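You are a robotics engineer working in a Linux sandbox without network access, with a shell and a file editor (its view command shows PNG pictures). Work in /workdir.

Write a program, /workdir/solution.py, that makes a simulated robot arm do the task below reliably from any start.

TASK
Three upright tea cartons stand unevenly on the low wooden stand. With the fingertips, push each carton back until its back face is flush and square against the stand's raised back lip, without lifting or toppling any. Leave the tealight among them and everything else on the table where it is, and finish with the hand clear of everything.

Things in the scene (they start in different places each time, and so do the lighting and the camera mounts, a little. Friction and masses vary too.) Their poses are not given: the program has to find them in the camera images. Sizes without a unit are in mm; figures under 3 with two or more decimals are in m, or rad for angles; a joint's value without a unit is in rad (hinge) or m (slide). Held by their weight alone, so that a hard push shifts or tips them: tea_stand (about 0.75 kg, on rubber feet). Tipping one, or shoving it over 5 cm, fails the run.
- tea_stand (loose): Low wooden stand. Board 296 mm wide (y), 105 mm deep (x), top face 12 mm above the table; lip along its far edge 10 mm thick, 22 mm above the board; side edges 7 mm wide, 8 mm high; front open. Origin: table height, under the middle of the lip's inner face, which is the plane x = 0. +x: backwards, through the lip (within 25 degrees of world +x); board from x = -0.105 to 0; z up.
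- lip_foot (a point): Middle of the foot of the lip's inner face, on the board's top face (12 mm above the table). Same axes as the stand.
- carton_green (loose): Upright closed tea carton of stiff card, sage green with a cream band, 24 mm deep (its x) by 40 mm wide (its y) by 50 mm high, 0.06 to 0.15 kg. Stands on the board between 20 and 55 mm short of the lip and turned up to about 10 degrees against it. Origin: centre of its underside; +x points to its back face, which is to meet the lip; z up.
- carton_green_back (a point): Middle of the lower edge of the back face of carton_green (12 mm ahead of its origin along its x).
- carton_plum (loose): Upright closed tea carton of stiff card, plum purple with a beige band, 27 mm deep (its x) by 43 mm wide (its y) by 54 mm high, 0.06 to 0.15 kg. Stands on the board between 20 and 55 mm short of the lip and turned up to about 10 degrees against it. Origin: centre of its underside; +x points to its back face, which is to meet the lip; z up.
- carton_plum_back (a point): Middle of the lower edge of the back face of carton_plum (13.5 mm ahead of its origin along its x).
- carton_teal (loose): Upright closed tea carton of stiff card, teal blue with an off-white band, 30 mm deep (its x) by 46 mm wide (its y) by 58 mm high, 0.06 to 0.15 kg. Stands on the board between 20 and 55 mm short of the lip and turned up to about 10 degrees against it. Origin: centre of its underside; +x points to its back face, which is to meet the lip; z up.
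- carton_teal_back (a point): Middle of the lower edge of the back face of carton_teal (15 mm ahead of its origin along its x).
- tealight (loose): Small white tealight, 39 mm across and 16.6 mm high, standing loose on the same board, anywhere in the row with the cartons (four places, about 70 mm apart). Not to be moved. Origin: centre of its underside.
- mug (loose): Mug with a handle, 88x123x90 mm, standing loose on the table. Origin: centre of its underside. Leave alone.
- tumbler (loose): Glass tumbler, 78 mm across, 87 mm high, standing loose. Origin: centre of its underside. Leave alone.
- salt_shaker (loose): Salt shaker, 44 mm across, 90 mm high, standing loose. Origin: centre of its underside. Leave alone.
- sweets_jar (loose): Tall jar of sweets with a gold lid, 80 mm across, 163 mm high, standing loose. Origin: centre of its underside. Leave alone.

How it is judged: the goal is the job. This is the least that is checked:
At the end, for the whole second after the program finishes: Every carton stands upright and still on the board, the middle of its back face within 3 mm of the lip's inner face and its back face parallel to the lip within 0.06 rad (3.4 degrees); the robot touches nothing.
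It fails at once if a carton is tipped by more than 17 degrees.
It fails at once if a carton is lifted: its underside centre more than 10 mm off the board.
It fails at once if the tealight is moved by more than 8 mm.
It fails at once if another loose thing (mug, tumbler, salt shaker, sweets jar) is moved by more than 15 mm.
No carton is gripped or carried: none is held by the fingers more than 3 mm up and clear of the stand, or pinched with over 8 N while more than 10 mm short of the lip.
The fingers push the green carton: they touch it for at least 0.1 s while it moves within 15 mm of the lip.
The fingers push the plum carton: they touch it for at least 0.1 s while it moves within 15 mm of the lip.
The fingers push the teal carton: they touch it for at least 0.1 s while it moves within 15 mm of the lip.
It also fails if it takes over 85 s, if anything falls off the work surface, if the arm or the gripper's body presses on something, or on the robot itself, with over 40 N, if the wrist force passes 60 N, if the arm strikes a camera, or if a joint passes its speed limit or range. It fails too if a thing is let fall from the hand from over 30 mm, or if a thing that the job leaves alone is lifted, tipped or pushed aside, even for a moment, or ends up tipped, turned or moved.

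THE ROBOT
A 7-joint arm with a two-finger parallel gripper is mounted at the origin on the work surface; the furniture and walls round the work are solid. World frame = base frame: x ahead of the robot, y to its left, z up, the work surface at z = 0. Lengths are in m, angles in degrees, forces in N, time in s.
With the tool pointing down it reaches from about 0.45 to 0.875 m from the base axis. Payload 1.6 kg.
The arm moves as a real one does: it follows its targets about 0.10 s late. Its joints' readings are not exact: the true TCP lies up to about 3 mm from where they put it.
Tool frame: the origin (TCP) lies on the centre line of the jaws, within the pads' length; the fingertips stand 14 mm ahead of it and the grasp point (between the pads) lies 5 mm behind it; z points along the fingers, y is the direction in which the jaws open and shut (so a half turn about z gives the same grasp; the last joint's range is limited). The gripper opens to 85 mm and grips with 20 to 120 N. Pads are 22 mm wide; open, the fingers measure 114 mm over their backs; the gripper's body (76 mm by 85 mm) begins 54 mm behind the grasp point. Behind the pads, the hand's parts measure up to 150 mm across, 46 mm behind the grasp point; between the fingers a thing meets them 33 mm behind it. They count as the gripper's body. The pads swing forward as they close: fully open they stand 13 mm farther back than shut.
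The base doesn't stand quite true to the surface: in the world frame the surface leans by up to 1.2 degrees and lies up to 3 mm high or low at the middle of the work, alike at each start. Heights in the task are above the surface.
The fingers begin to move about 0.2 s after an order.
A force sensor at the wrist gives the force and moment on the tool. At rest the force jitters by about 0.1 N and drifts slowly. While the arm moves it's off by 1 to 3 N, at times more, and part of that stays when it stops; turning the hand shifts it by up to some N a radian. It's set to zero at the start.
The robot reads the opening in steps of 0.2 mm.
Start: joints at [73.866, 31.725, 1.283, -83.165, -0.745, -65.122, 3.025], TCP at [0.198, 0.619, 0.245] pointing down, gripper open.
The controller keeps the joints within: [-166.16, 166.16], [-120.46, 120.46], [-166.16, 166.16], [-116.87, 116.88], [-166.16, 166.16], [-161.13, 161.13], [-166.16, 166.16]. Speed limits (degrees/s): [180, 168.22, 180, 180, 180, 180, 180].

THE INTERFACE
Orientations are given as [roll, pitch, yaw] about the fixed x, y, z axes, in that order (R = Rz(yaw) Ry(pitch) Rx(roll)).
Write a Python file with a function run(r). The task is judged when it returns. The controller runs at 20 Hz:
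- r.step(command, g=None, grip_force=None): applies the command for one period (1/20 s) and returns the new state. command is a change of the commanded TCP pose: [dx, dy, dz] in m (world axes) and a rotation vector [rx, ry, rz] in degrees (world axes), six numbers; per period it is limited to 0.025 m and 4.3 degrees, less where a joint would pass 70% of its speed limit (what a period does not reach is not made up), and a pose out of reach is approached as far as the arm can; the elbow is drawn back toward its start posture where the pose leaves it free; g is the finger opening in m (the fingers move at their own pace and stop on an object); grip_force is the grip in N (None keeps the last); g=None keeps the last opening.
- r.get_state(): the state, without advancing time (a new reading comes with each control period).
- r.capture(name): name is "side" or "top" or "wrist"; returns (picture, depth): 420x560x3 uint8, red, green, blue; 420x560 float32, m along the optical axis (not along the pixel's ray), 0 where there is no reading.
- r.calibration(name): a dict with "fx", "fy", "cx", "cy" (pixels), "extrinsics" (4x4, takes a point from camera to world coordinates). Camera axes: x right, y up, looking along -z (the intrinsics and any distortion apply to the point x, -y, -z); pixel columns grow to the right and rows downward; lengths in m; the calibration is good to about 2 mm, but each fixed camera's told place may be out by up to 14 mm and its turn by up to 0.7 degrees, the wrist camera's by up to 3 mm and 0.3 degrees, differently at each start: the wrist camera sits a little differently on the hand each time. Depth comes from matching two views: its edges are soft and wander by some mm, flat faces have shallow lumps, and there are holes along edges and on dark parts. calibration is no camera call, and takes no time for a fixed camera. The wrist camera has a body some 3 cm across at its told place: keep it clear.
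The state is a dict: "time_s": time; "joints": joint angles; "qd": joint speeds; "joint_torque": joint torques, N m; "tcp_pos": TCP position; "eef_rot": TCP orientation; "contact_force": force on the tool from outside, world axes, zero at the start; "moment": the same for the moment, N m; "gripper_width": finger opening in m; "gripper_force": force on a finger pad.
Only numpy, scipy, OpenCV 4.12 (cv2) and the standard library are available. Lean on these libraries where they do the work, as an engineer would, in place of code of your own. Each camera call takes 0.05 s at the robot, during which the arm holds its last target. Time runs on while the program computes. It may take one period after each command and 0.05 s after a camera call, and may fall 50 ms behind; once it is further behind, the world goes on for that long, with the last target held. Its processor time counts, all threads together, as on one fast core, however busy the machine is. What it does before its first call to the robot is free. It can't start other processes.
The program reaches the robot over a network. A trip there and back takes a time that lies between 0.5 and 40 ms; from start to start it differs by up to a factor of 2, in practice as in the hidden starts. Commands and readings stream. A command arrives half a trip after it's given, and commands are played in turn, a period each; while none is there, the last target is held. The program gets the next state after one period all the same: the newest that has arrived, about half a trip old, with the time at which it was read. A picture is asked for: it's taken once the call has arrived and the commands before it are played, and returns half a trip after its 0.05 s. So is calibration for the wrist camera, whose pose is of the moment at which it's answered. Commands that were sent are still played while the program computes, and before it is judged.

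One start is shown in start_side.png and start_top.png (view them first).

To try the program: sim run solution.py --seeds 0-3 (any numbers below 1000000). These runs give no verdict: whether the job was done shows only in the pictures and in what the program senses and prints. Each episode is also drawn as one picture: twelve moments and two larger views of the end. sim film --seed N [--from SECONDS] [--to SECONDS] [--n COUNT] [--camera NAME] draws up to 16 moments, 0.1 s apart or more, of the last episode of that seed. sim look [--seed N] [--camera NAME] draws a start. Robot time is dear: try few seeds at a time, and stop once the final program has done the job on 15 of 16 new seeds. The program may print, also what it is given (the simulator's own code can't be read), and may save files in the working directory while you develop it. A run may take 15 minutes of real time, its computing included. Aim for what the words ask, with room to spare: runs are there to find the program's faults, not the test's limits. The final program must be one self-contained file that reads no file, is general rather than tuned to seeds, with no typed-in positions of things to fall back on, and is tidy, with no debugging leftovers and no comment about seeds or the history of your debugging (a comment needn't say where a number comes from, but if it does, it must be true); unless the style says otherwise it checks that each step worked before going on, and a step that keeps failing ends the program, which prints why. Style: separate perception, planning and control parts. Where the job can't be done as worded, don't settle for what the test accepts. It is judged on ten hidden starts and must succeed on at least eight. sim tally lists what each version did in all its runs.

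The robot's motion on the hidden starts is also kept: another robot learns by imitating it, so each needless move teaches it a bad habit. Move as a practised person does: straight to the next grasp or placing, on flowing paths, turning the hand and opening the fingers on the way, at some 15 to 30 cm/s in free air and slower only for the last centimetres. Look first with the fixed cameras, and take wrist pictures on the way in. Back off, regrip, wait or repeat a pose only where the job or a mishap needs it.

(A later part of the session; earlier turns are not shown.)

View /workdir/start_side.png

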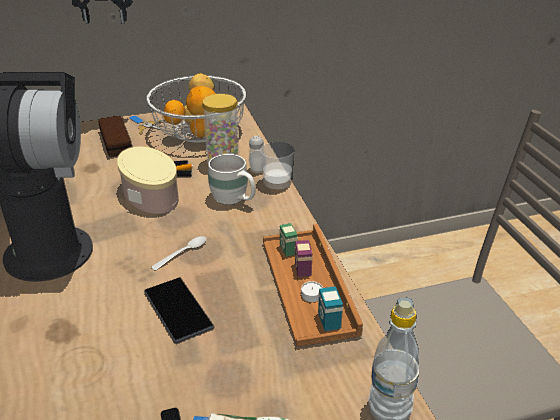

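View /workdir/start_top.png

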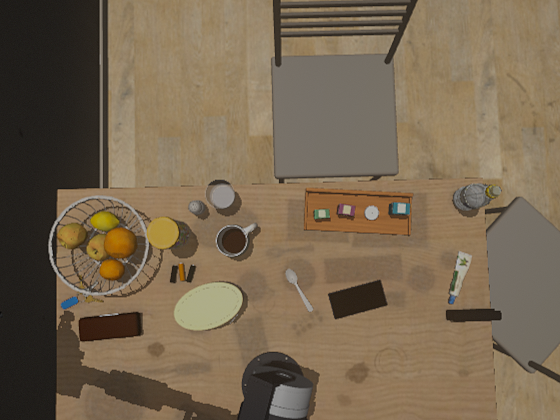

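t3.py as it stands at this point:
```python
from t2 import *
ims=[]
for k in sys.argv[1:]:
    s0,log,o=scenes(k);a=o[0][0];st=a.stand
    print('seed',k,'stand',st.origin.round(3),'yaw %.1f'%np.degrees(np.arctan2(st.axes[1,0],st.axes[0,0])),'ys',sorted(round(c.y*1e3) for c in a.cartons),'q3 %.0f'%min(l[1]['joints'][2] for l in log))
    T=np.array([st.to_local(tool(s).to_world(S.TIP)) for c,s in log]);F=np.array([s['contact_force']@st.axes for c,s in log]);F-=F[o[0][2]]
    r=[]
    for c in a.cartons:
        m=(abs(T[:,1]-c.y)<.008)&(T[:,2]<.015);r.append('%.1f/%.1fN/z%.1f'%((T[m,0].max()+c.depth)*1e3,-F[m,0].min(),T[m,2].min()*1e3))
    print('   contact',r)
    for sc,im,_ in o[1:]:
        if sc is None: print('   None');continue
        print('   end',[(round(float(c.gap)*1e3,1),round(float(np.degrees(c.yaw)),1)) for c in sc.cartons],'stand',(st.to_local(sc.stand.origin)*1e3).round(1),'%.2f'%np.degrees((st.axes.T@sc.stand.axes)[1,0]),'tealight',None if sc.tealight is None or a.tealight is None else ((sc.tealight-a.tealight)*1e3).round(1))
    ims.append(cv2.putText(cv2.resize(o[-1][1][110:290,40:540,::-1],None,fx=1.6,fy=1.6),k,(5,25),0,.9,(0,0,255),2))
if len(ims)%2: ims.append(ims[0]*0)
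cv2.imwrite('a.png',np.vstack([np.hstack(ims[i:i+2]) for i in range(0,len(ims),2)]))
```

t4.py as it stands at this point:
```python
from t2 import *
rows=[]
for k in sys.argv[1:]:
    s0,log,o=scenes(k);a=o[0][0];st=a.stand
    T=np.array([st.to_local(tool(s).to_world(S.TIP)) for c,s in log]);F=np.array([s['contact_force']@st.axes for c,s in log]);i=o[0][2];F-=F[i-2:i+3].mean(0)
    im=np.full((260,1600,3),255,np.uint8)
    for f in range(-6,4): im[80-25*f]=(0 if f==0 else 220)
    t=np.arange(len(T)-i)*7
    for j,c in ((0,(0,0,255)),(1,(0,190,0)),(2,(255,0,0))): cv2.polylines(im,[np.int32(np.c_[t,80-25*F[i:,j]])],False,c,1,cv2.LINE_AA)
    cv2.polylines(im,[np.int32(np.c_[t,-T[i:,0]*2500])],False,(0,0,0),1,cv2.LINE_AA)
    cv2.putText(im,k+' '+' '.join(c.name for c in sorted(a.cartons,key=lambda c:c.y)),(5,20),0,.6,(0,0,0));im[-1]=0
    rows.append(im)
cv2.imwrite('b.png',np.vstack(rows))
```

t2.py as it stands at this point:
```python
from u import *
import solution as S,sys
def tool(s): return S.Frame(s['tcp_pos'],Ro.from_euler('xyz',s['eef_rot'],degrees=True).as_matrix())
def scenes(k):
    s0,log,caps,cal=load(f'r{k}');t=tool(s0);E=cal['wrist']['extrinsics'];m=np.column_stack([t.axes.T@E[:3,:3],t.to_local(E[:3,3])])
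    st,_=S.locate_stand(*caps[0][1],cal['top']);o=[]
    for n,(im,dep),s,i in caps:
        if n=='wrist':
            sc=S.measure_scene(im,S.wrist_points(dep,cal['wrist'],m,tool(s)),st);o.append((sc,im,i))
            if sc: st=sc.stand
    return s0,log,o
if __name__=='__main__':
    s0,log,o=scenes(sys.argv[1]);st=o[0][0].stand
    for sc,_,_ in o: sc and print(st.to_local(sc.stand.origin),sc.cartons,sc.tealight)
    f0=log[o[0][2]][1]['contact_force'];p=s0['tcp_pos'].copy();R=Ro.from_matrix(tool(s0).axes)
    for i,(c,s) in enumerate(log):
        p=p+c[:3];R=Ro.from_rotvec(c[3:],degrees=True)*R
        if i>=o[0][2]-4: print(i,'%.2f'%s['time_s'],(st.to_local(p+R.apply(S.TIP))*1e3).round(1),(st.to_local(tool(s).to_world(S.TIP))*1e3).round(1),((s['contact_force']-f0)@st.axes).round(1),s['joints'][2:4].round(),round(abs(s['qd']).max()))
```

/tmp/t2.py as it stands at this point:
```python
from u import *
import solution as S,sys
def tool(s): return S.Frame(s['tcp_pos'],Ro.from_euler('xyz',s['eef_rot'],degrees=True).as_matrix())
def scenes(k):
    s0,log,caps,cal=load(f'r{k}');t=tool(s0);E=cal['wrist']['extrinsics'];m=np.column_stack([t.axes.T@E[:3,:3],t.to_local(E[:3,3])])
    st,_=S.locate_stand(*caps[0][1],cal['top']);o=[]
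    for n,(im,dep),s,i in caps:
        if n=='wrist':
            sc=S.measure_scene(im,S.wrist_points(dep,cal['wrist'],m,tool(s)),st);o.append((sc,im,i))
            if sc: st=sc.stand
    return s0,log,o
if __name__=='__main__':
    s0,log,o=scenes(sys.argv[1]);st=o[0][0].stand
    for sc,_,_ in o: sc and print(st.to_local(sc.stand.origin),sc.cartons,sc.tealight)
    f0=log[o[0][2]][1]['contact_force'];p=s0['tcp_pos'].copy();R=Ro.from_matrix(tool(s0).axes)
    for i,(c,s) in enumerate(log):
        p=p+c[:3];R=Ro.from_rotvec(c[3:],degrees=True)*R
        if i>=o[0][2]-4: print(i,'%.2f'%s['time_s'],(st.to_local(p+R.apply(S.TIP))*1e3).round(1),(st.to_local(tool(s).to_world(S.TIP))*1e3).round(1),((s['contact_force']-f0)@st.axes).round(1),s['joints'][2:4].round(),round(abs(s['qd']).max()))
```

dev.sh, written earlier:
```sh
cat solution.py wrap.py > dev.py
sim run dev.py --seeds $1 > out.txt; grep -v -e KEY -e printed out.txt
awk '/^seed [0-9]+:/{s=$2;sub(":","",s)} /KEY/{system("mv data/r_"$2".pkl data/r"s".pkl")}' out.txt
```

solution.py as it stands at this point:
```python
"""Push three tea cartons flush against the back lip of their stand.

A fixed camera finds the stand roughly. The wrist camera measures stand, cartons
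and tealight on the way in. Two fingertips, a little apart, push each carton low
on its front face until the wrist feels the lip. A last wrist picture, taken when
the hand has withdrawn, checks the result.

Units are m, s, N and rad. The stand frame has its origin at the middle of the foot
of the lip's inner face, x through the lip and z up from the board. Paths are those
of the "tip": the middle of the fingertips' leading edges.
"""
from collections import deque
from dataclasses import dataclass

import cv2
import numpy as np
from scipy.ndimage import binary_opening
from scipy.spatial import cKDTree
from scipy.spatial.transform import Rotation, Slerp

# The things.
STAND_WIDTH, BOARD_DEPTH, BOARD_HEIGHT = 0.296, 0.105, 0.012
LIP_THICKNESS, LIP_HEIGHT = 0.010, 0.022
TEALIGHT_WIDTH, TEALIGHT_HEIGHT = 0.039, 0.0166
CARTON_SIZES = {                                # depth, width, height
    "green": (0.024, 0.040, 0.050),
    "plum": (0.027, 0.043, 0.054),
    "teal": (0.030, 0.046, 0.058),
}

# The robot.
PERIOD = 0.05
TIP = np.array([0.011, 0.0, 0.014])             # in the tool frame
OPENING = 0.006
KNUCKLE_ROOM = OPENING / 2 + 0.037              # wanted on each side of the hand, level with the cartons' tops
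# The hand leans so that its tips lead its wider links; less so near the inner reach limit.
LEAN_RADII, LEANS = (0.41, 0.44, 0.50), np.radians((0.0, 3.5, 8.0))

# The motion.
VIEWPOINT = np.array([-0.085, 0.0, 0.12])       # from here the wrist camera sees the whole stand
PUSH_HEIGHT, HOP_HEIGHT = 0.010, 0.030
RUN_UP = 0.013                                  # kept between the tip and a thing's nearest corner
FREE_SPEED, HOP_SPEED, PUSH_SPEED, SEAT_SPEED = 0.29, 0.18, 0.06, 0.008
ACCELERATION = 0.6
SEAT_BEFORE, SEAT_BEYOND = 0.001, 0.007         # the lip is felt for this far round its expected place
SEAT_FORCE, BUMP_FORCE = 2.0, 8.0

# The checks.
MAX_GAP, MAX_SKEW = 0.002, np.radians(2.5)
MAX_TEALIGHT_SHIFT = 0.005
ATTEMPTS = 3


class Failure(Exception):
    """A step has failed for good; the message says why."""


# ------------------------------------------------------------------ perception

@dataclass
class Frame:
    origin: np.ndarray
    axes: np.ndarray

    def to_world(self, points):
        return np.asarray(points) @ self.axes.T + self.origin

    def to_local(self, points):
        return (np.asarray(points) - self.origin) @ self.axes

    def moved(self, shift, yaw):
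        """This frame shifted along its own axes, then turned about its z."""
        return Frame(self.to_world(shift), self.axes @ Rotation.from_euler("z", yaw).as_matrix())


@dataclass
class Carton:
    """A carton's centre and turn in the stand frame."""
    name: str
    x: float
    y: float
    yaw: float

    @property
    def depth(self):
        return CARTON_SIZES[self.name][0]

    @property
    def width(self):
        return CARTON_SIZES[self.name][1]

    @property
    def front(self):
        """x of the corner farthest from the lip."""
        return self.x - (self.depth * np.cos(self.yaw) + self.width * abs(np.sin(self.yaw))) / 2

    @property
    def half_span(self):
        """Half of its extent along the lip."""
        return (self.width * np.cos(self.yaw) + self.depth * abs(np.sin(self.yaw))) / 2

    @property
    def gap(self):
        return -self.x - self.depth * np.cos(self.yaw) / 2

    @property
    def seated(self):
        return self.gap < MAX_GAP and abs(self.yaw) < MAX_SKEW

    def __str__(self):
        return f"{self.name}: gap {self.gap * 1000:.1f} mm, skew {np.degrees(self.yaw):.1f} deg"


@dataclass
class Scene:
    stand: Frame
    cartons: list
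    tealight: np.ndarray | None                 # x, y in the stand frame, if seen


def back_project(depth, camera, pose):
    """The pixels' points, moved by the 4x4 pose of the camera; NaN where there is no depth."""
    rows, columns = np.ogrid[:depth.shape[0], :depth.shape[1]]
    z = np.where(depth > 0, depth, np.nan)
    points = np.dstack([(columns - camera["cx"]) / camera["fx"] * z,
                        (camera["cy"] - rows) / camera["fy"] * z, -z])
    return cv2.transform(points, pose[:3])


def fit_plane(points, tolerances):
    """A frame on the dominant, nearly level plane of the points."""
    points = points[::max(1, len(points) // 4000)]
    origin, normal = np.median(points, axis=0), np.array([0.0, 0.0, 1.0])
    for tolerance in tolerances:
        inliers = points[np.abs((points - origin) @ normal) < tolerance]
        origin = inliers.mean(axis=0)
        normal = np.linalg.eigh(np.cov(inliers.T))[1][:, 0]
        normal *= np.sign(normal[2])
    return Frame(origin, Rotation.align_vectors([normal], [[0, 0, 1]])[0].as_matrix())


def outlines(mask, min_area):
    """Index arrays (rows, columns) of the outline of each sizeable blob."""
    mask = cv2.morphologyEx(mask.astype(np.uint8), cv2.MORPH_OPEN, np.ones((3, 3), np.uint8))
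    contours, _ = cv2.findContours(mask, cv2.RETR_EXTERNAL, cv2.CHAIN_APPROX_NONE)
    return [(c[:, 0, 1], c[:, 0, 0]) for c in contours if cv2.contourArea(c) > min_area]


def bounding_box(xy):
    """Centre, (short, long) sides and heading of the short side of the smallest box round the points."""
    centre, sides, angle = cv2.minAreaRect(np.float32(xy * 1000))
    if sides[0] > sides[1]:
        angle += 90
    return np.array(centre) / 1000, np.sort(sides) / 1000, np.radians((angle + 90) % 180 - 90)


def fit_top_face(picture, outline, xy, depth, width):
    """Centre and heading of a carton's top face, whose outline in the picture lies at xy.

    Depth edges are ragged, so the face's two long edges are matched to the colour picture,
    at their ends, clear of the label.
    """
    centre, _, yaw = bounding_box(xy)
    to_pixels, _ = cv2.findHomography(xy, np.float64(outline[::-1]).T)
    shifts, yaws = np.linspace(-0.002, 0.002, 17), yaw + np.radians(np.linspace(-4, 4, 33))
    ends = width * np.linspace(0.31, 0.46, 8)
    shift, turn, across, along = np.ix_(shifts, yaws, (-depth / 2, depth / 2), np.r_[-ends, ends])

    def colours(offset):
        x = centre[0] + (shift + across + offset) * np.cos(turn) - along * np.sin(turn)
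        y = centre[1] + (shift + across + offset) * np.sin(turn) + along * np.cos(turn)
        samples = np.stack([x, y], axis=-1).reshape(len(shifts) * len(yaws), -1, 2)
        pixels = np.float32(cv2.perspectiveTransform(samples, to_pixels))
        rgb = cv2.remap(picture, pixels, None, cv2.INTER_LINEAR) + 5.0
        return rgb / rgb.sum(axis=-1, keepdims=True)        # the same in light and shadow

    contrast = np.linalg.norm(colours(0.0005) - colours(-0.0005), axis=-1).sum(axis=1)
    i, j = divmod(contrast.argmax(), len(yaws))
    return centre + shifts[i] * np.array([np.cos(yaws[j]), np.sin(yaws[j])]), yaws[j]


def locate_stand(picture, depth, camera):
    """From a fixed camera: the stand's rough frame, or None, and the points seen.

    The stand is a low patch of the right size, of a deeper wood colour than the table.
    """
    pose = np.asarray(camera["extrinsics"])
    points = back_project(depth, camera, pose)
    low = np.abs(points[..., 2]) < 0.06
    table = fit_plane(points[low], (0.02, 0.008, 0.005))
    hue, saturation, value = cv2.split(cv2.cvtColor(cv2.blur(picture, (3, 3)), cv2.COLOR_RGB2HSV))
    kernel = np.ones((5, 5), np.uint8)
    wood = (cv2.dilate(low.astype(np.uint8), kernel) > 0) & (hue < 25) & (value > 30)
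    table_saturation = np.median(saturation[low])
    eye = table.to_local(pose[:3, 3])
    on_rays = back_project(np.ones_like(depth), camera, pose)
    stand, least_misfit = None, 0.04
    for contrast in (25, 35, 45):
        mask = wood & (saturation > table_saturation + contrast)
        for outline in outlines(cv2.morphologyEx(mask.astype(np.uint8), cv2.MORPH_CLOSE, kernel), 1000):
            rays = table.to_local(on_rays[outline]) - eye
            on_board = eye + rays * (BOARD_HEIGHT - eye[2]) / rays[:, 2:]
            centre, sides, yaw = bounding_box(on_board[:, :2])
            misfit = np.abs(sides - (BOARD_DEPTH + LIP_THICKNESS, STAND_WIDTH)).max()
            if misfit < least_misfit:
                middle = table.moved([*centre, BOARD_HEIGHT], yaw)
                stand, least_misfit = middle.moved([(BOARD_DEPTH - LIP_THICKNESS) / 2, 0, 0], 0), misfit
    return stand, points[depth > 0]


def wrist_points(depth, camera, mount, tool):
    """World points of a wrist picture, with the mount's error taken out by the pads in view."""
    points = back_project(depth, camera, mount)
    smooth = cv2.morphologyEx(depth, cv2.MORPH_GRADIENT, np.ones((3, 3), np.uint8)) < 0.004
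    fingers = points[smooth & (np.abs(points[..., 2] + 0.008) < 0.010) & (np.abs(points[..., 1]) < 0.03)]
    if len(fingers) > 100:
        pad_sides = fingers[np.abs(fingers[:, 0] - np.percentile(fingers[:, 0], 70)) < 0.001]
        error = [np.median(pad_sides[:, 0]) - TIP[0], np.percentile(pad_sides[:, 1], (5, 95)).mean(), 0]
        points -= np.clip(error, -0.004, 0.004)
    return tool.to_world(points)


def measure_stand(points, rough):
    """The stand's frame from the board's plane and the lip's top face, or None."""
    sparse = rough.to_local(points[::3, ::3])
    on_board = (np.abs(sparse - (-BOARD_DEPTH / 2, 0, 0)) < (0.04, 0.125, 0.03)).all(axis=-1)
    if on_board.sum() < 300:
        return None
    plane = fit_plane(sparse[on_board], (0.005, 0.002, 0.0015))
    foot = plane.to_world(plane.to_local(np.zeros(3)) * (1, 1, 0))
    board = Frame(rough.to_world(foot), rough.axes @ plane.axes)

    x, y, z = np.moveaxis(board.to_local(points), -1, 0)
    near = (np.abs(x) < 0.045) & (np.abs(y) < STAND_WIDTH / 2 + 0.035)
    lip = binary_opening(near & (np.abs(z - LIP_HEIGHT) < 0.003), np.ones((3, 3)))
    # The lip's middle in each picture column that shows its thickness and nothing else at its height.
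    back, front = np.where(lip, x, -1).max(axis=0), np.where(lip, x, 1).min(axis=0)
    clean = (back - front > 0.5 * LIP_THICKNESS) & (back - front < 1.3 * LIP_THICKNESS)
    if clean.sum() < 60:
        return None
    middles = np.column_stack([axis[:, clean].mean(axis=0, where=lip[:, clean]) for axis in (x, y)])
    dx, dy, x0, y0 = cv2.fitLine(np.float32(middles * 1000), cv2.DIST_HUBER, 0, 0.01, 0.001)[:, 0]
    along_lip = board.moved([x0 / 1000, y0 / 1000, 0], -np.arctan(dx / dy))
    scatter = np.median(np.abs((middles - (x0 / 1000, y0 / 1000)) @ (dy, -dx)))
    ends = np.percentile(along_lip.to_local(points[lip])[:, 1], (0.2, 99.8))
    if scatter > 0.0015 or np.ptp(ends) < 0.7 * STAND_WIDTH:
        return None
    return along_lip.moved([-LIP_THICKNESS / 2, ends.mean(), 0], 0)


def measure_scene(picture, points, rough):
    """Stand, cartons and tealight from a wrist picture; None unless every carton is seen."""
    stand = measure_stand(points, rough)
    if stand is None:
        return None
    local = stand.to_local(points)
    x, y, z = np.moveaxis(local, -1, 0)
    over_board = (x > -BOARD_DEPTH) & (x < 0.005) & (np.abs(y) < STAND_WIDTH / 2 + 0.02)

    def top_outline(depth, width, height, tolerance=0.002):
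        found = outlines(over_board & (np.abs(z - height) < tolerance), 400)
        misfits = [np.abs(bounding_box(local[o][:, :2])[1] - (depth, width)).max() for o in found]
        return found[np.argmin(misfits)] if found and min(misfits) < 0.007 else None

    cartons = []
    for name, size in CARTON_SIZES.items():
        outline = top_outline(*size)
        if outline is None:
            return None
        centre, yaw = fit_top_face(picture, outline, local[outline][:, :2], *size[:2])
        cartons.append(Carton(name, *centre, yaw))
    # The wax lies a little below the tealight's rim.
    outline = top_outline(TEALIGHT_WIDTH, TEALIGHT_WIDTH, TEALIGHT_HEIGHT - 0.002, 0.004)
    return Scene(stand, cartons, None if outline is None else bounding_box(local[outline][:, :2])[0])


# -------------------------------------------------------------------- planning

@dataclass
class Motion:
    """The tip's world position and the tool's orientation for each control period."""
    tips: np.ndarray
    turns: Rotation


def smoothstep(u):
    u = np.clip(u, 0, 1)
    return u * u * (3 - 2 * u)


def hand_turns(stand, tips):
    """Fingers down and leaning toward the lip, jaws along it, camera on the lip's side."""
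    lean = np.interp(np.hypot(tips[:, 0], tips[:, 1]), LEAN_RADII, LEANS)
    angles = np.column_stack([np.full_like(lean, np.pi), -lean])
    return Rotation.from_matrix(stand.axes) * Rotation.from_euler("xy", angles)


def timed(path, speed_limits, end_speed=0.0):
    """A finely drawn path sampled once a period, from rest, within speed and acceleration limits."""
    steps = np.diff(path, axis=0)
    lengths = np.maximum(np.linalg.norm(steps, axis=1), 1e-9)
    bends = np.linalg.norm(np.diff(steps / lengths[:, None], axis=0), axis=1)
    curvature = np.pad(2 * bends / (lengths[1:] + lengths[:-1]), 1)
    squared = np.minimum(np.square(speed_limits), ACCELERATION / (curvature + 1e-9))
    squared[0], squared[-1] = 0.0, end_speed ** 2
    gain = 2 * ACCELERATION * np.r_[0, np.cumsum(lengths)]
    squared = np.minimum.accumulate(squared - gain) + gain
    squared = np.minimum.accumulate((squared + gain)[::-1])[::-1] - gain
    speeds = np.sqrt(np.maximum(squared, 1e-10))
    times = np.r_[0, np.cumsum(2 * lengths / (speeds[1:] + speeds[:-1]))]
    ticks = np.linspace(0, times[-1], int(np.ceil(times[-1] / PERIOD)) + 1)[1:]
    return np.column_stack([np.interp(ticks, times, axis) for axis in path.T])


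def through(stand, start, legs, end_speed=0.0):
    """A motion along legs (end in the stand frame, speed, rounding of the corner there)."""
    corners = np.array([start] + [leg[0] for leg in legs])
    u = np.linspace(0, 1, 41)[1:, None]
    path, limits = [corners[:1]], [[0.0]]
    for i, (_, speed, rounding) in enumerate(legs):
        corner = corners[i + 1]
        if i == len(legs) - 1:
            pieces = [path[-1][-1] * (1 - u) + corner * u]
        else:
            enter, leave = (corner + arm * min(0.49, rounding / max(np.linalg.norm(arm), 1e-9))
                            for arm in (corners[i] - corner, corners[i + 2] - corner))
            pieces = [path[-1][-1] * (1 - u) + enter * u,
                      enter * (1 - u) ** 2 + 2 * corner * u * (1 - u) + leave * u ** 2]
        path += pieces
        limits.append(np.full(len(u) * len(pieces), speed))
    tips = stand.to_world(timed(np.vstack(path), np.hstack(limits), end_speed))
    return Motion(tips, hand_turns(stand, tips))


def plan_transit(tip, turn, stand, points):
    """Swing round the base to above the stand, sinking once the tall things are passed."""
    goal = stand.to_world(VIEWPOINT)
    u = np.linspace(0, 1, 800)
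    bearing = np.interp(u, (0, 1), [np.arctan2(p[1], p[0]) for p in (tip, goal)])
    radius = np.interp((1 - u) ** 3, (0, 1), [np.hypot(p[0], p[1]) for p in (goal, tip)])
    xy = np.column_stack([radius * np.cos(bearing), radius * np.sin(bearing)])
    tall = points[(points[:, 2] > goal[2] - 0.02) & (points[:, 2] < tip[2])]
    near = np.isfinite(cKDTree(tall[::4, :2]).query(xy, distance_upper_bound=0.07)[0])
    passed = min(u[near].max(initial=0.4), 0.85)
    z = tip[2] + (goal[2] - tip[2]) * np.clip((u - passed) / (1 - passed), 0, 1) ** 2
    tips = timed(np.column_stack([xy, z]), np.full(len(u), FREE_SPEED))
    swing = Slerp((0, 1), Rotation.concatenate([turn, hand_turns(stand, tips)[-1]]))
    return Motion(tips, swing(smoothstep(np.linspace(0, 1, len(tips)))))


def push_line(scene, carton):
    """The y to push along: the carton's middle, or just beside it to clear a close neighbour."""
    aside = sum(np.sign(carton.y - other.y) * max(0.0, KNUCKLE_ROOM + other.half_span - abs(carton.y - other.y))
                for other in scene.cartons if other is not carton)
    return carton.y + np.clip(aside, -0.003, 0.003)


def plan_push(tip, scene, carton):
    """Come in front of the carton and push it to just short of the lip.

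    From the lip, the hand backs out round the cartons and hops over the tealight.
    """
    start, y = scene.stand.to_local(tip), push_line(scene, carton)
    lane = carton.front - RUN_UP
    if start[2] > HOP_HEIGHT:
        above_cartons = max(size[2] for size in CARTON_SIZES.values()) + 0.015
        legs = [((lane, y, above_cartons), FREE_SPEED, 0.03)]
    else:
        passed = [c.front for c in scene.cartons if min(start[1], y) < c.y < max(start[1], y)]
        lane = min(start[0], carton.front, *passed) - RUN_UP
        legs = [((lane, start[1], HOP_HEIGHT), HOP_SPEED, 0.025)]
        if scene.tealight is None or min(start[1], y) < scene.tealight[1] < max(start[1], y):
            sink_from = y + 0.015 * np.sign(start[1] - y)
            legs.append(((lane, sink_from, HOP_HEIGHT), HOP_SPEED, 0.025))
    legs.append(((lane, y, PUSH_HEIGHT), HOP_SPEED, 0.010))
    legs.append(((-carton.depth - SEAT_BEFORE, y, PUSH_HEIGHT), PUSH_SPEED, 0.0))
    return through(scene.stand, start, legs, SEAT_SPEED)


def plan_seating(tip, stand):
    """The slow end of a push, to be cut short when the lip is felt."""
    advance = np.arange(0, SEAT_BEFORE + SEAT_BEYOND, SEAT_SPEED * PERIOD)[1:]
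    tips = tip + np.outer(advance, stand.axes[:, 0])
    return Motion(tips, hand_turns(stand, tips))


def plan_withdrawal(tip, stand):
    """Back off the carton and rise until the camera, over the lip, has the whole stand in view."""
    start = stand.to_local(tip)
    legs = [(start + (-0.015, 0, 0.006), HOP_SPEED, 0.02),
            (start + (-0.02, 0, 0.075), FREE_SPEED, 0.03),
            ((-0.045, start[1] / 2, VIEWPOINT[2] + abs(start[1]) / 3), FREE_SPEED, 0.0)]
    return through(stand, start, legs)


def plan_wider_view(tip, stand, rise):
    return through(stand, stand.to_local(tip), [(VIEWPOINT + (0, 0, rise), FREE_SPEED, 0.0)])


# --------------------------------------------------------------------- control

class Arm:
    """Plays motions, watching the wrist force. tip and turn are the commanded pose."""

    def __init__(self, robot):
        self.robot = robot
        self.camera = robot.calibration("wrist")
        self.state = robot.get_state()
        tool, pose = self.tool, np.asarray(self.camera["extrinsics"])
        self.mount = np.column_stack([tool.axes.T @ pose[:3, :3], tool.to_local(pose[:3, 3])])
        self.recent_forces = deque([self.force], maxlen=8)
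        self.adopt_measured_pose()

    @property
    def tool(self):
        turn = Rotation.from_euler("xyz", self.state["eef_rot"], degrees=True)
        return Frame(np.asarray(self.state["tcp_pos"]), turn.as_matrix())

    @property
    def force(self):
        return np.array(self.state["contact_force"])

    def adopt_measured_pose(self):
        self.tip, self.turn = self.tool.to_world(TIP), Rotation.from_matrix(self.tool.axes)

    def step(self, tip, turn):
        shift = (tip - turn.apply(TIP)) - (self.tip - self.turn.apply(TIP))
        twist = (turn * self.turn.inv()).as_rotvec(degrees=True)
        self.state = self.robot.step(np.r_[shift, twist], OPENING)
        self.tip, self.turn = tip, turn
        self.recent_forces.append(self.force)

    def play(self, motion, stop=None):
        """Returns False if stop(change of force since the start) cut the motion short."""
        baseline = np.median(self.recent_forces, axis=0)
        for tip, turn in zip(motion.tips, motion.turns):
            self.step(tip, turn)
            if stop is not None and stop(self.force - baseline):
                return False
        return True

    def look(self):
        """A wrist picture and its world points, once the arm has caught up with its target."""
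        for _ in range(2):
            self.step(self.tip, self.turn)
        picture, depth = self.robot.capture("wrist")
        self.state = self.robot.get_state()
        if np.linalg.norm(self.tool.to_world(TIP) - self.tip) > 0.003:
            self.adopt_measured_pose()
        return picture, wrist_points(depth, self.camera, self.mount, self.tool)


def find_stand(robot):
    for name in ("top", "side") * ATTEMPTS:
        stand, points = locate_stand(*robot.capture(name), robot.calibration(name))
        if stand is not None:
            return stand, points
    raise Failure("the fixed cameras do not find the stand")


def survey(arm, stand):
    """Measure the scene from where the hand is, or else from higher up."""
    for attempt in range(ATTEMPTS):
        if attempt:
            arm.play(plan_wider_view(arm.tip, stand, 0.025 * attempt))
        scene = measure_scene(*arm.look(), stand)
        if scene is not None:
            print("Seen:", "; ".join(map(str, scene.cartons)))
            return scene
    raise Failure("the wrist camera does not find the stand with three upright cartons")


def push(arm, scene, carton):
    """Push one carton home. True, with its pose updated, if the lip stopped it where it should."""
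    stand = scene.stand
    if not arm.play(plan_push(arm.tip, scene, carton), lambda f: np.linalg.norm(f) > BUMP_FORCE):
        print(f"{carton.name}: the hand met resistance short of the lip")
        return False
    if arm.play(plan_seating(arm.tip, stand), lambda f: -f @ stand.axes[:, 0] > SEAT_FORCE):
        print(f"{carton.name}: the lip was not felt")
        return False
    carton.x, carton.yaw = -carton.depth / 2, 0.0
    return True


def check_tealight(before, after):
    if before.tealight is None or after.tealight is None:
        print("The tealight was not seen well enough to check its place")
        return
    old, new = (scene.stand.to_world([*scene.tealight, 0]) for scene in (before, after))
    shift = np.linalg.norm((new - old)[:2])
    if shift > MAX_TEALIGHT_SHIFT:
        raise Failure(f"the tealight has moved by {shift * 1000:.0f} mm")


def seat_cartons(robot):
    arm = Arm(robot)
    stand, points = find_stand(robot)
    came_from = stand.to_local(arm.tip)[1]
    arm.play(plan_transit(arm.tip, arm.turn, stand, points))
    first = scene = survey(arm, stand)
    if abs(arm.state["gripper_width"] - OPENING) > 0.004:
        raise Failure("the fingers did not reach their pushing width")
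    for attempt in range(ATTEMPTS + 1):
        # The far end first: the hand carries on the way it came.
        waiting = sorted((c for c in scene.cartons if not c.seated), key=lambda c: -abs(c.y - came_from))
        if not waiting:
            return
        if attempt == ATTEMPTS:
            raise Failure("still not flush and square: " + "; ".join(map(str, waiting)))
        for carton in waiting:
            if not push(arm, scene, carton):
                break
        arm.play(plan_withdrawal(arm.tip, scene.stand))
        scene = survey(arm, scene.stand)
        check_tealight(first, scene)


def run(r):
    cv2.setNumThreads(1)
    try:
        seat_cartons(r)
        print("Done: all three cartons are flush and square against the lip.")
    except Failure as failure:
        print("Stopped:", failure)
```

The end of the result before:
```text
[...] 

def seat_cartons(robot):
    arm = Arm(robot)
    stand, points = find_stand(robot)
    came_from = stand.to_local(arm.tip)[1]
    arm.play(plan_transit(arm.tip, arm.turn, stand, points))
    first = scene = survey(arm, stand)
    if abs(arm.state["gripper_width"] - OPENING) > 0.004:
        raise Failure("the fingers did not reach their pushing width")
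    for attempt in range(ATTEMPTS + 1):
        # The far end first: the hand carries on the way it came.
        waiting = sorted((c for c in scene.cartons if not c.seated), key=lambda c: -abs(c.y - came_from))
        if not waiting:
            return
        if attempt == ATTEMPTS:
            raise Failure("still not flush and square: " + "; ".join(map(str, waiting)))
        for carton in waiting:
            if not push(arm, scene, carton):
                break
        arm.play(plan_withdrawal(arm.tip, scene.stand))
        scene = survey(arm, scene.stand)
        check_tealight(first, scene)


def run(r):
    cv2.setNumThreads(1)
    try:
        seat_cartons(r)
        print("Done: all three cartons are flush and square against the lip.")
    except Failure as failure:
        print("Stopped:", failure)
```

```bash
cd /workdir; sed -i "s/and a thing's nearest corner/and a carton's nearest corner/" solution.py; md5sum solution.py
cat > m.py <<'E'
import cv2,glob,sys,os,numpy as np
o=[]
for k in range(int(sys.argv[1]),int(sys.argv[2])+1):
    im=cv2.imread(max(glob.glob(f'pics/film_*_{k}.png'),key=os.path.getmtime))
    o.append(cv2.putText(np.hstack([im[790:990,:600],im[820:1020,630:1150]]),str(k),(5,25),0,.9,(0,0,255),2))
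cv2.imwrite('a.png',np.vstack(o))
E
sim run solution.py --seeds 1000-1003 | grep -v -e printed -e drawn; sim run solution.py --seeds 1004-1007 | grep -v -e printed -e drawn; python3 m.py 1000 1007
```

View /workdir/a.png

```text
f997ad71510a62a6bfedbbbcb1e144e3  solution.py
seed 1000: ran (14.91 s)
  peaks (forces smoothed over 0.04 s; joint_speed as a share of its limit): {'wrist_N': 5.57, 'joint_speed': 0.23}
    Seen: green: gap 44.9 mm, skew 4.9 deg; plum: gap 42.9 mm, skew -5.6 deg; teal: gap 32.4 mm, skew -3.4 deg
    Seen: green: gap 0.5 mm, skew 0.1 deg; plum: gap 0.6 mm, skew -0.7 deg; teal: gap 0.3 mm, skew 0.2 deg
    Done: all three cartons are flush and square against the lip.
seed 1001: ran (15.97 s)
  peaks (forces smoothed over 0.04 s; joint_speed as a share of its limit): {'wrist_N': 7.82, 'joint_speed': 0.26}
    Seen: green: gap 47.6 mm, skew -6.5 deg; plum: gap 39.2 mm, skew 8.3 deg; teal: gap 26.9 mm, skew -5.2 deg
    green: the hand met resistance short of the lip
    Seen: green: gap 47.8 mm, skew -6.5 deg; plum: gap 1.0 mm, skew -0.2 deg; teal: gap 0.2 mm, skew -0.4 deg
    Seen: green: gap 0.7 mm, skew -0.0 deg; plum: gap 1.1 mm, skew -0.0 deg; teal: gap 0.4 mm, skew 0.3 deg
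    Done: all three cartons are flush and square against the lip.
seed 1002: ran (14.0 s)
  peaks (forces smoothed over 0.04 s; joint_speed as a share of its limit): {'wrist_N': 6.07, 'joint_speed': 0.2}
    Seen: green: gap 40.1 mm, skew -7.1 deg; plum: gap 26.3 mm, skew -3.1 deg; teal: gap 37.9 mm, skew -8.4 deg
    Seen: green: gap 0.1 mm, skew 0.2 deg; plum: gap 0.4 mm, skew -0.6 deg; teal: gap 0.6 mm, skew -0.1 deg
    Done: all three cartons are flush and square against the lip.
seed 1003: ran (14.36 s)
  peaks (forces smoothed over 0.04 s; joint_speed as a share of its limit): {'wrist_N': 6.09, 'joint_speed': 0.21}
    Seen: green: gap 29.8 mm, skew 1.5 deg; plum: gap 29.6 mm, skew -6.2 deg; teal: gap 32.6 mm, skew -6.6 deg
    Seen: green: gap 0.3 mm, skew -0.0 deg; plum: gap -0.1 mm, skew -0.1 deg; teal: gap 0.5 mm, skew -0.6 deg
    Done: all three cartons are flush and square against the lip.
4 run
seed 1004: ran (15.03 s)
  peaks (forces smoothed over 0.04 s; joint_speed as a share of its limit): {'wrist_N': 6.67, 'joint_speed': 0.21}
    Seen: green: gap 29.5 mm, skew 1.0 deg; plum: gap 47.0 mm, skew -4.3 deg; teal: gap 30.4 mm, skew 7.7 deg
    Seen: green: gap 0.5 mm, skew -0.5 deg; plum: gap 0.3 mm, skew 0.6 deg; teal: gap 0.7 mm, skew 0.4 deg
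    Done: all three cartons are flush and square against the lip.
seed 1005: ran (13.72 s)
  peaks (forces smoothed over 0.04 s; joint_speed as a share of its limit): {'wrist_N': 4.35, 'joint_speed': 0.23}
    Seen: green: gap 28.0 mm, skew -0.6 deg; plum: gap 29.5 mm, skew -6.0 deg; teal: gap 27.4 mm, skew 7.6 deg
    Seen: green: gap 0.0 mm, skew -0.4 deg; plum: gap 0.1 mm, skew -0.3 deg; teal: gap 0.2 mm, skew -0.6 deg
    Done: all three cartons are flush and square against the lip.
seed 1006: ran (13.9 s)
  peaks (forces smoothed over 0.04 s; joint_speed as a share of its limit): {'wrist_N': 5.86, 'joint_speed': 0.23}
    Seen: green: gap 28.3 mm, skew -2.7 deg; plum: gap 30.4 mm, skew 4.7 deg; teal: gap 36.4 mm, skew -8.7 deg
    Seen: green: gap 0.5 mm, skew 0.3 deg; plum: gap 0.3 mm, skew -0.5 deg; teal: gap 0.2 mm, skew -0.8 deg
    Done: all three cartons are flush and square against the lip.
seed 1007: ran (13.35 s)
  peaks (forces smoothed over 0.04 s; joint_speed as a share of its limit): {'wrist_N': 6.11, 'joint_speed': 0.2}
    Seen: green: gap 34.0 mm, skew -5.0 deg; plum: gap 27.1 mm, skew -0.3 deg; teal: gap 37.2 mm, skew 6.0 deg
    Seen: green: gap 0.3 mm, skew -0.2 deg; plum: gap 0.3 mm, skew 0.4 deg; teal: gap 0.2 mm, skew -0.0 deg
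    Done: all three cartons are flush and square against the lip.
4 run
```

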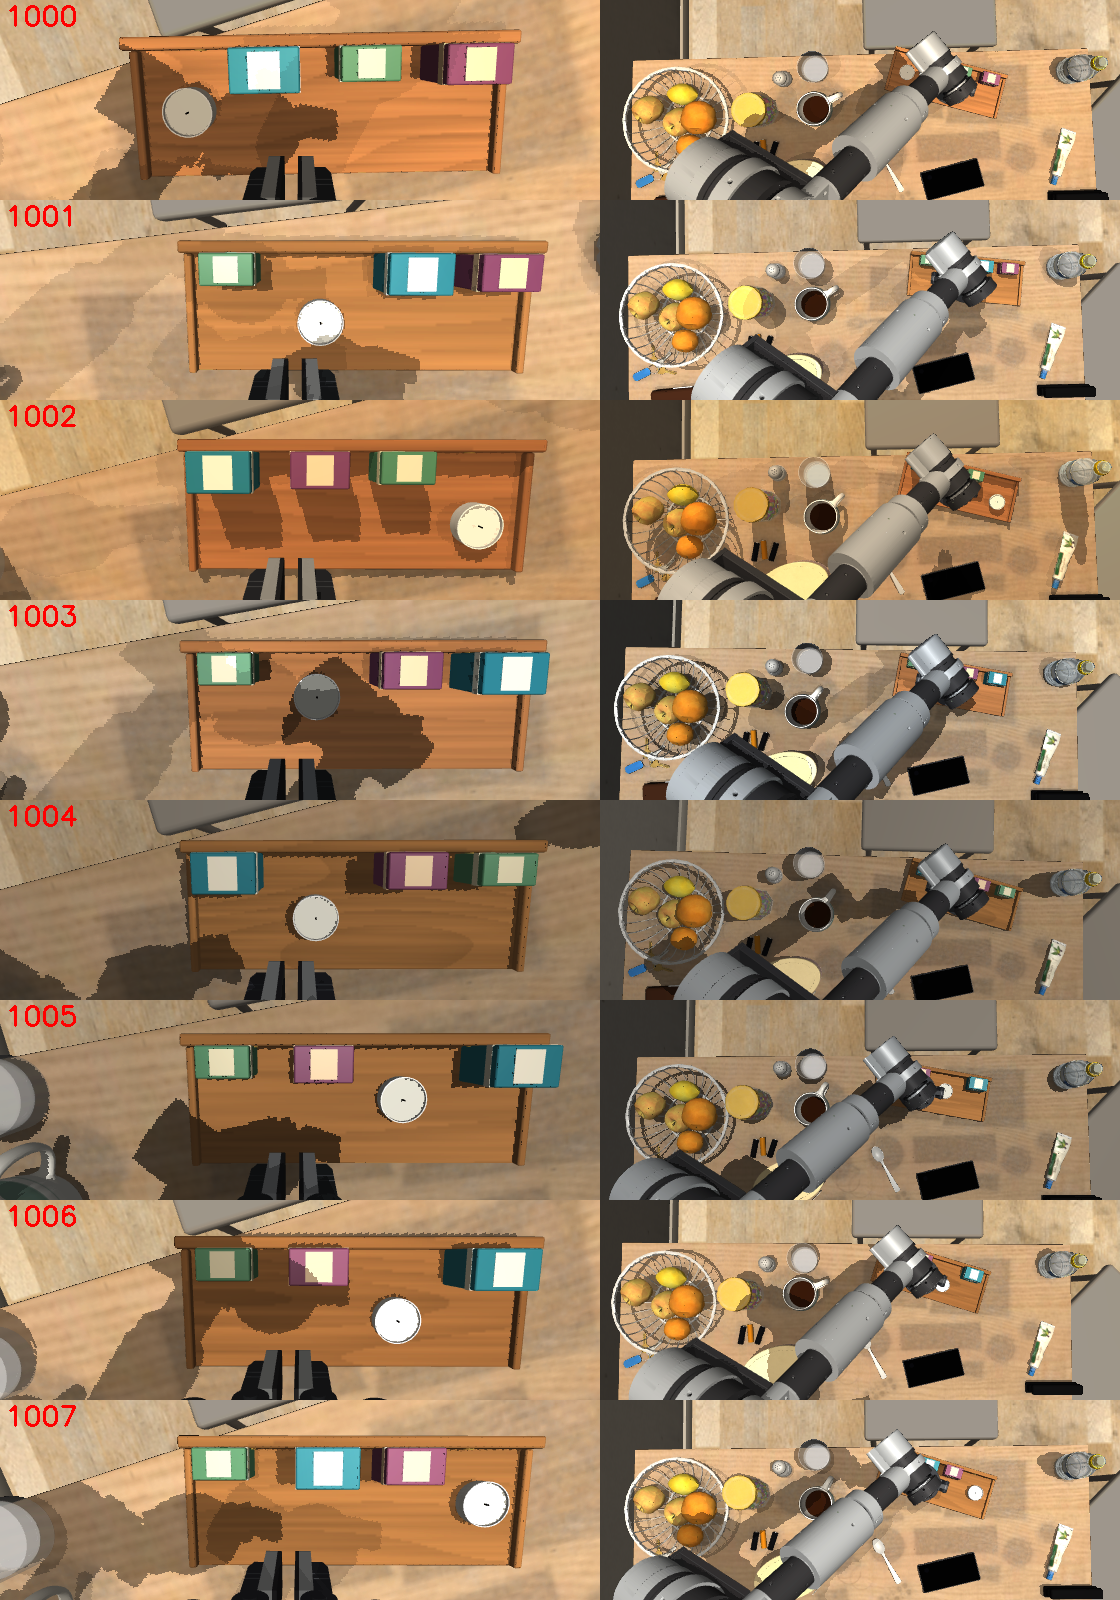

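```bash
cd /workdir; bash dev.sh 1000-1001; python3 t3.py 1000 1001; python3 t4.py 1000 1001; python3 -c "
from t2 import *
s0,log,o=scenes(1000)
for sc,im,i in o: print(i,log[i-1][1]['eef_rot'],log[i-1][1]['joints'])
cv2.imwrite('a.png',np.hstack([x[1][:,:,::-1] for x in o]))"
```

View /workdir/a.png

View /workdir/b.png

```text
seed 1000: ran (14.91 s)
  peaks (forces smoothed over 0.04 s; joint_speed as a share of its limit): {'wrist_N': 5.57, 'joint_speed': 0.23}
    Seen: green: gap 44.9 mm, skew 4.9 deg; plum: gap 42.9 mm, skew -5.6 deg; teal: gap 32.4 mm, skew -3.4 deg
    Seen: green: gap 0.5 mm, skew 0.1 deg; plum: gap 0.6 mm, skew -0.7 deg; teal: gap 0.3 mm, skew 0.2 deg
    Done: all three cartons are flush and square against the lip.
seed 1001: ran (15.97 s)
  peaks (forces smoothed over 0.04 s; joint_speed as a share of its limit): {'wrist_N': 7.82, 'joint_speed': 0.26}
    Seen: green: gap 47.6 mm, skew -6.5 deg; plum: gap 39.2 mm, skew 8.3 deg; teal: gap 26.9 mm, skew -5.2 deg
    green: the hand met resistance short of the lip
    Seen: green: gap 47.8 mm, skew -6.5 deg; plum: gap 1.0 mm, skew -0.2 deg; teal: gap 0.2 mm, skew -0.4 deg
    Seen: green: gap 0.7 mm, skew -0.0 deg; plum: gap 1.1 mm, skew -0.0 deg; teal: gap 0.4 mm, skew 0.3 deg
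    Done: all three cartons are flush and square against the lip.
seed 1000 drawn, picture: /workdir/pics/film_28_1000.png
seed 1001 drawn, picture: /workdir/pics/film_28_1001.png
2 run
seed 1000 stand [ 0.51  -0.245  0.011] yaw -17.3 ys [-103, -31, 38] q3 -39
   contact ['4.5/4.4N/z10.5', '5.3/3.2N/z10.5', '3.6/5.2N/z10.5']
   end [(0.5, 0.1), (0.6, -0.7), (0.3, 0.2)] stand [3.8 0.6 0.4] 1.17 tealight [-0.2 -0.3]
seed 1001 stand [ 0.51  -0.309  0.009] yaw -6.8 ys [-102, -37, 101] q3 -34
   contact ['3.0/5.1N/z10.8', '1.8/3.1N/z9.8', '2.3/6.5N/z10.6']
   end [(47.8, -6.5), (1.0, -0.2), (0.2, -0.4)] stand [ 0.4 -1.2  0.2] 0.11 tealight [-1.7  0.3]
   end [(0.7, -0.0), (1.1, -0.0), (0.4, 0.3)] stand [ 1.8 -0.9  0.9] 0.03 tealight [-1.  -0.7]
78 [-178.8198   -7.5537  -17.96  ] [  -3.6818   27.2264  -26.9987 -114.4368   24.9182  -36.0959  -29.0342]
268 [-179.382    -8.1835  -17.3829] [   5.8945   33.7921  -39.3672 -107.7838   35.1401  -41.916   -35.5208]
```

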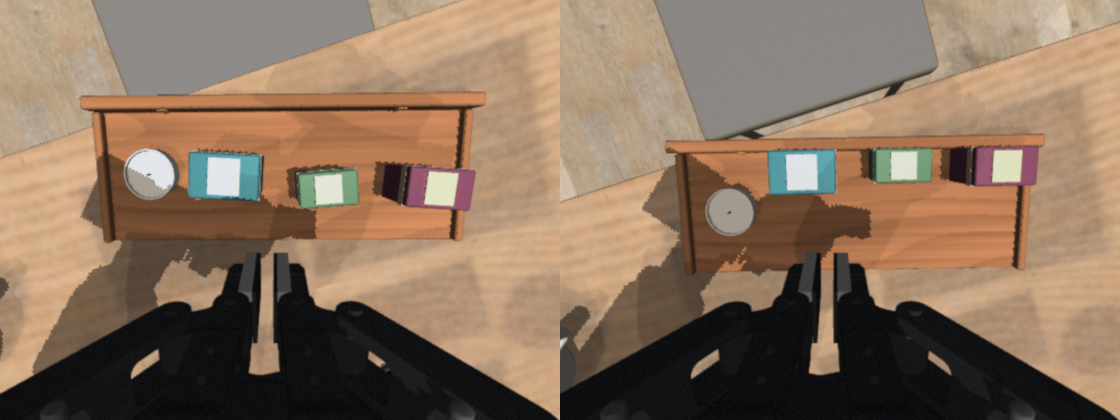

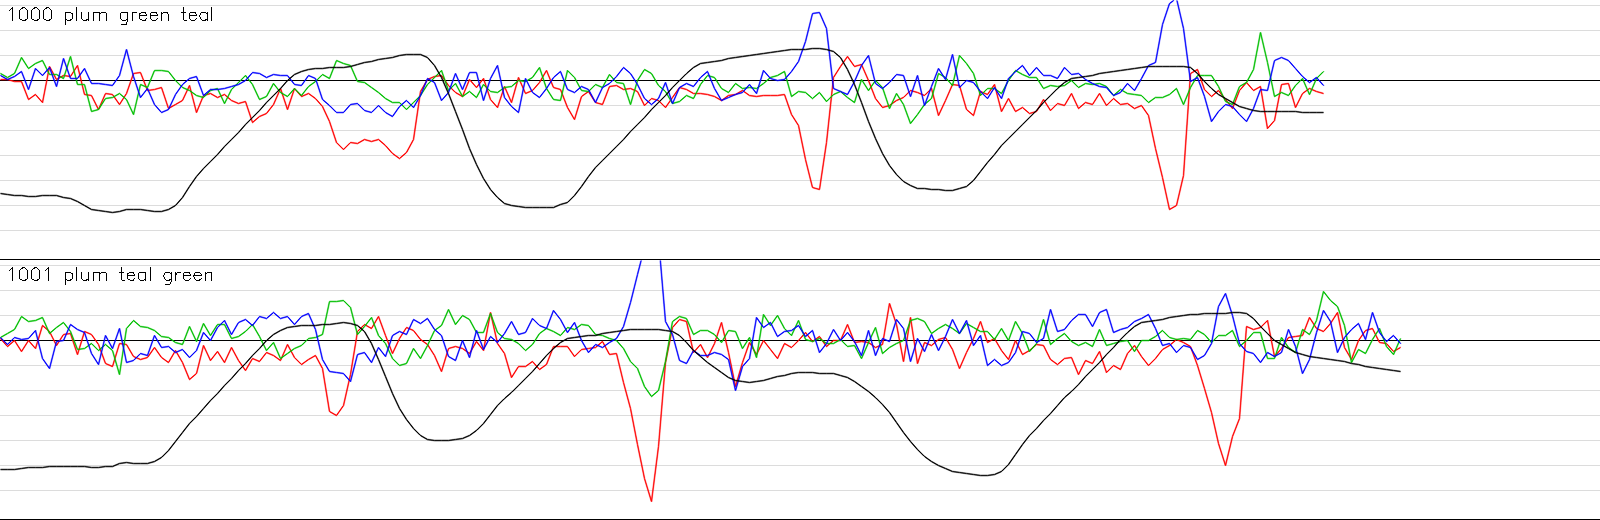

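```bash
cd /workdir; cat > t8.py <<'E'
from t2 import *
for k in sys.argv[1:]:
    s0,log,o=scenes(k);a=o[0][0];st=a.stand
    T=np.array([st.to_local(tool(s).to_world(S.TIP)) for c,s in log]);F=-np.array([s['contact_force']@st.axes for c,s in log])[:,0]
    p=s0['tcp_pos'].copy();R=Ro.from_matrix(tool(s0).axes);C=[]
    for c,s in log: p=p+c[:3];R=Ro.from_rotvec(c[3:],degrees=True)*R;C.append(st.to_local(p+R.apply(S.TIP)))
    C=np.array(C);v=np.r_[0,np.diff(C[:,0])]
    for c in sorted(a.cartons,key=lambda c:c.y):
        I=np.where((abs(C[:,1]-c.y)<.008)&(C[:,2]<.012)&(v>1e-4)&(v<.00045)&(C[:,0]>-c.depth-.004))[0]
        b=np.median(F[I[0]-8:I[0]]);J=np.arange(I[0],I[-1]+4);f=F[J]-b
        j=np.argmax(f>1.0)
        print(k,c.name,'at1N meas %.1f cmd %.1f'%((T[J[j],0]+c.depth)*1e3,(C[J[j],0]+c.depth)*1e3),'max %.1f |'%((T[J,0].max()+c.depth)*1e3),' '.join('%.1f'%x for x in f))
E
python3 t8.py 0 1 2 3 4 5 34 35 8 43 1000 1001
```

```text
0 plum at1N meas 1.2 cmd 2.3 max 1.4 | -0.3 -0.0 0.6 0.3 0.6 0.4 0.3 0.4 0.6 0.5 0.6 0.6 1.4 2.5 3.6 4.1 1.1
0 green at1N meas 1.7 cmd 3.1 max 1.8 | -0.8 -0.1 -0.0 0.2 -0.4 -0.4 -0.3 -0.2 -0.2 -0.4 -0.5 -0.2 -0.1 0.7 2.0 3.2 3.8 0.6
0 teal at1N meas 2.1 cmd 3.2 max 2.3 | -0.0 -0.0 0.2 0.6 0.2 0.1 0.6 0.5 0.2 0.5 0.5 0.5 0.4 0.6 1.7 2.8 3.9 3.9 1.1
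1 plum at1N meas 2.1 cmd 3.3 max 2.3 | -0.4 -0.6 0.0 -0.0 -0.5 -0.4 -0.2 -0.4 0.1 -0.1 -0.6 -0.6 -0.3 0.4 1.3 2.6 3.8 3.3 2.0
1 teal at1N meas 2.5 cmd 3.7 max 2.6 | -0.3 -0.4 -0.1 -0.5 -0.7 -0.4 -0.7 -0.6 -0.7 -0.8 -0.5 -0.6 -0.4 -0.6 0.3 1.3 2.6 3.9 3.9 2.2
1 green at1N meas 2.9 cmd 4.1 max 3.0 | 0.1 -0.1 0.2 -0.1 0.2 0.1 0.1 0.5 0.2 0.2 0.3 0.0 0.1 -0.4 0.1 0.8 1.5 2.5 4.2 4.0 2.7
2 teal at1N meas 1.2 cmd 2.0 max 1.3 | 0.3 0.2 0.7 0.2 0.0 0.2 -0.3 -0.1 0.3 1.8 2.2 2.3 -1.2
2 plum at1N meas 1.3 cmd 2.4 max 1.4 | -0.2 -0.1 0.2 0.1 -0.4 -0.6 -0.3 -0.4 -0.3 0.0 1.2 2.5 3.5 3.5 0.7
2 green at1N meas 1.3 cmd 2.4 max 1.5 | -0.4 -0.3 0.2 -0.1 -0.6 -0.7 -0.6 -0.6 -0.7 -0.2 1.2 2.3 3.1 3.4 0.3
3 teal at1N meas 1.6 cmd 3.1 max 2.6 | -0.6 -0.5 -0.3 -0.1 -0.3 -0.5 0.2 -0.3 -0.5 -0.2 -0.3 0.8 1.6 2.8 2.3 2.0 0.9
3 green at1N meas 2.5 cmd 4.0 max 2.7 | -0.5 -0.7 0.1 0.0 -0.3 -0.1 -0.0 -0.0 0.1 0.1 0.3 0.2 0.2 0.6 1.5 2.2 3.1 3.9 2.2
3 plum at1N meas 2.5 cmd 3.6 max 2.6 | 0.1 0.1 0.1 -0.2 -0.1 -0.1 -0.1 0.1 -0.1 -0.1 -0.1 0.1 0.7 1.8 2.7 2.6 0.3
4 teal at1N meas 1.8 cmd 2.8 max 1.9 | -0.4 -0.7 -0.0 -0.3 -0.1 -0.2 -0.5 -0.8 -0.5 -0.2 -0.1 1.1 2.7 3.9 3.1 1.5
4 green at1N meas 2.1 cmd 3.2 max 2.2 | -1.5 0.4 0.4 0.2 0.1 0.0 -0.0 -0.1 0.2 0.7 0.3 0.4 2.2 2.9 2.9 0.9
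4 plum at1N meas 2.5 cmd 3.7 max 2.7 | -0.1 -0.3 0.4 -0.2 0.3 -0.1 0.0 -0.3 0.1 0.2 -0.2 0.2 -0.2 2.0 2.7 3.9 4.2 2.2
5 teal at1N meas 1.6 cmd 2.9 max 2.1 | -0.6 -0.1 -0.0 0.6 0.2 0.1 0.1 0.3 0.2 0.1 0.0 -0.1 1.4 2.2 3.2 2.4 1.4
5 green at1N meas 2.0 cmd 3.0 max 2.1 | -0.2 -0.3 0.1 0.2 -0.1 0.1 0.2 0.1 0.1 0.5 0.2 0.5 1.8 2.5 2.3 -0.0
5 plum at1N meas 2.0 cmd 3.1 max 2.1 | -0.9 -0.4 0.3 -0.1 -0.6 -0.8 -0.7 -0.6 -0.6 -0.0 -0.1 0.7 1.6 2.8 3.8 3.8 1.2
34 teal at1N meas 1.3 cmd 2.2 max 1.4 | 0.1 -0.3 0.3 0.6 0.3 -0.1 0.1 1.1 2.0 3.0 2.8 1.9
34 green at1N meas 1.6 cmd 3.0 max 1.7 | -0.9 -0.5 -0.2 -0.3 -0.5 -0.2 -0.3 -0.5 0.9 1.9 3.7 5.0 4.6 3.1
34 plum at1N meas 1.8 cmd 2.6 max 2.0 | -0.3 -0.4 -0.2 0.0 0.1 0.4 -0.4 -0.0 1.3 2.7 3.5 3.0 1.5
35 plum at1N meas 0.2 cmd 1.4 max 0.9 | -0.2 -0.2 -0.1 0.1 1.0 1.7 2.6 4.1 3.0 1.3
35 green at1N meas 1.1 cmd 2.2 max 1.2 | -0.0 0.5 0.6 0.5 0.1 0.3 0.7 1.6 2.7 3.7 3.7 1.3
35 teal at1N meas 1.8 cmd 3.0 max 2.0 | -0.4 -0.4 0.1 0.1 -0.2 -0.4 -0.3 -0.2 0.9 1.9 3.4 4.3 3.6 1.4
8 teal at1N meas 0.9 cmd 1.8 max 1.1 | -0.8 -0.3 0.3 -0.3 -0.5 -0.5 1.1 0.9 2.6 3.7 3.5 1.8
8 green at1N meas 1.0 cmd 2.2 max 1.2 | -0.5 -0.2 0.3 -0.2 -0.4 -0.7 0.8 1.2 2.7 3.5 3.5 1.2
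8 plum at1N meas 1.1 cmd 1.8 max 1.3 | 0.3 -0.0 0.2 0.2 0.4 0.5 1.5 2.6 3.3 3.2 0.8
43 plum at1N meas 0.8 cmd 1.8 max 1.8 | -0.4 -0.1 -0.0 0.0 0.0 0.0 1.3 2.2 2.0 1.7 0.1
43 green at1N meas 1.6 cmd 2.6 max 1.7 | 0.1 -0.4 -0.5 -0.2 -0.2 -0.5 -0.5 0.5 2.3 3.2 3.2 0.4
43 teal at1N meas 1.3 cmd 2.6 max 1.9 | -0.7 -0.4 -0.2 -0.4 -0.6 -0.5 -0.0 0.9 1.9 3.3 3.3 2.2 0.4
1000 plum at1N meas -0.1 cmd 1.8 max 5.3 | -0.7 -0.4 -0.6 -0.4 -0.0 0.6 1.4 1.7 1.4 1.4 1.3 1.4 1.3 1.5 1.9 2.0 1.8 1.3 -0.6
1000 green at1N meas 4.3 cmd 5.4 max 4.5 | -0.2 -0.2 -0.2 -0.1 0.1 -0.1 -0.2 -0.3 -0.1 -0.1 -0.1 -0.1 -0.1 -0.1 0.7 1.1 2.4 3.6 3.7 1.8
1000 teal at1N meas 3.4 cmd 4.6 max 3.6 | -0.2 -0.6 -0.0 -0.3 -0.2 -0.6 -0.1 -0.4 -0.2 -0.2 -0.0 -0.2 0.3 1.6 2.7 4.0 3.8 2.6
1001 plum at1N meas 1.2 cmd 2.6 max 1.8 | -0.2 0.0 -0.6 -0.1 0.2 -0.0 -0.2 0.4 2.1 2.2 1.8 0.6
1001 teal at1N meas 2.1 cmd 3.4 max 2.3 | -0.7 -0.8 -0.3 -0.6 -0.7 -0.7 -0.9 -0.5 -0.5 0.7 1.7 3.2 4.5 5.4 3.3
1001 green at1N meas 2.6 cmd 4.1 max 3.0 | -0.8 -0.3 0.0 -0.2 -0.6 -0.8 -1.0 -0.9 -0.7 0.0 0.9 1.9 3.2 4.0 2.9 2.2
```

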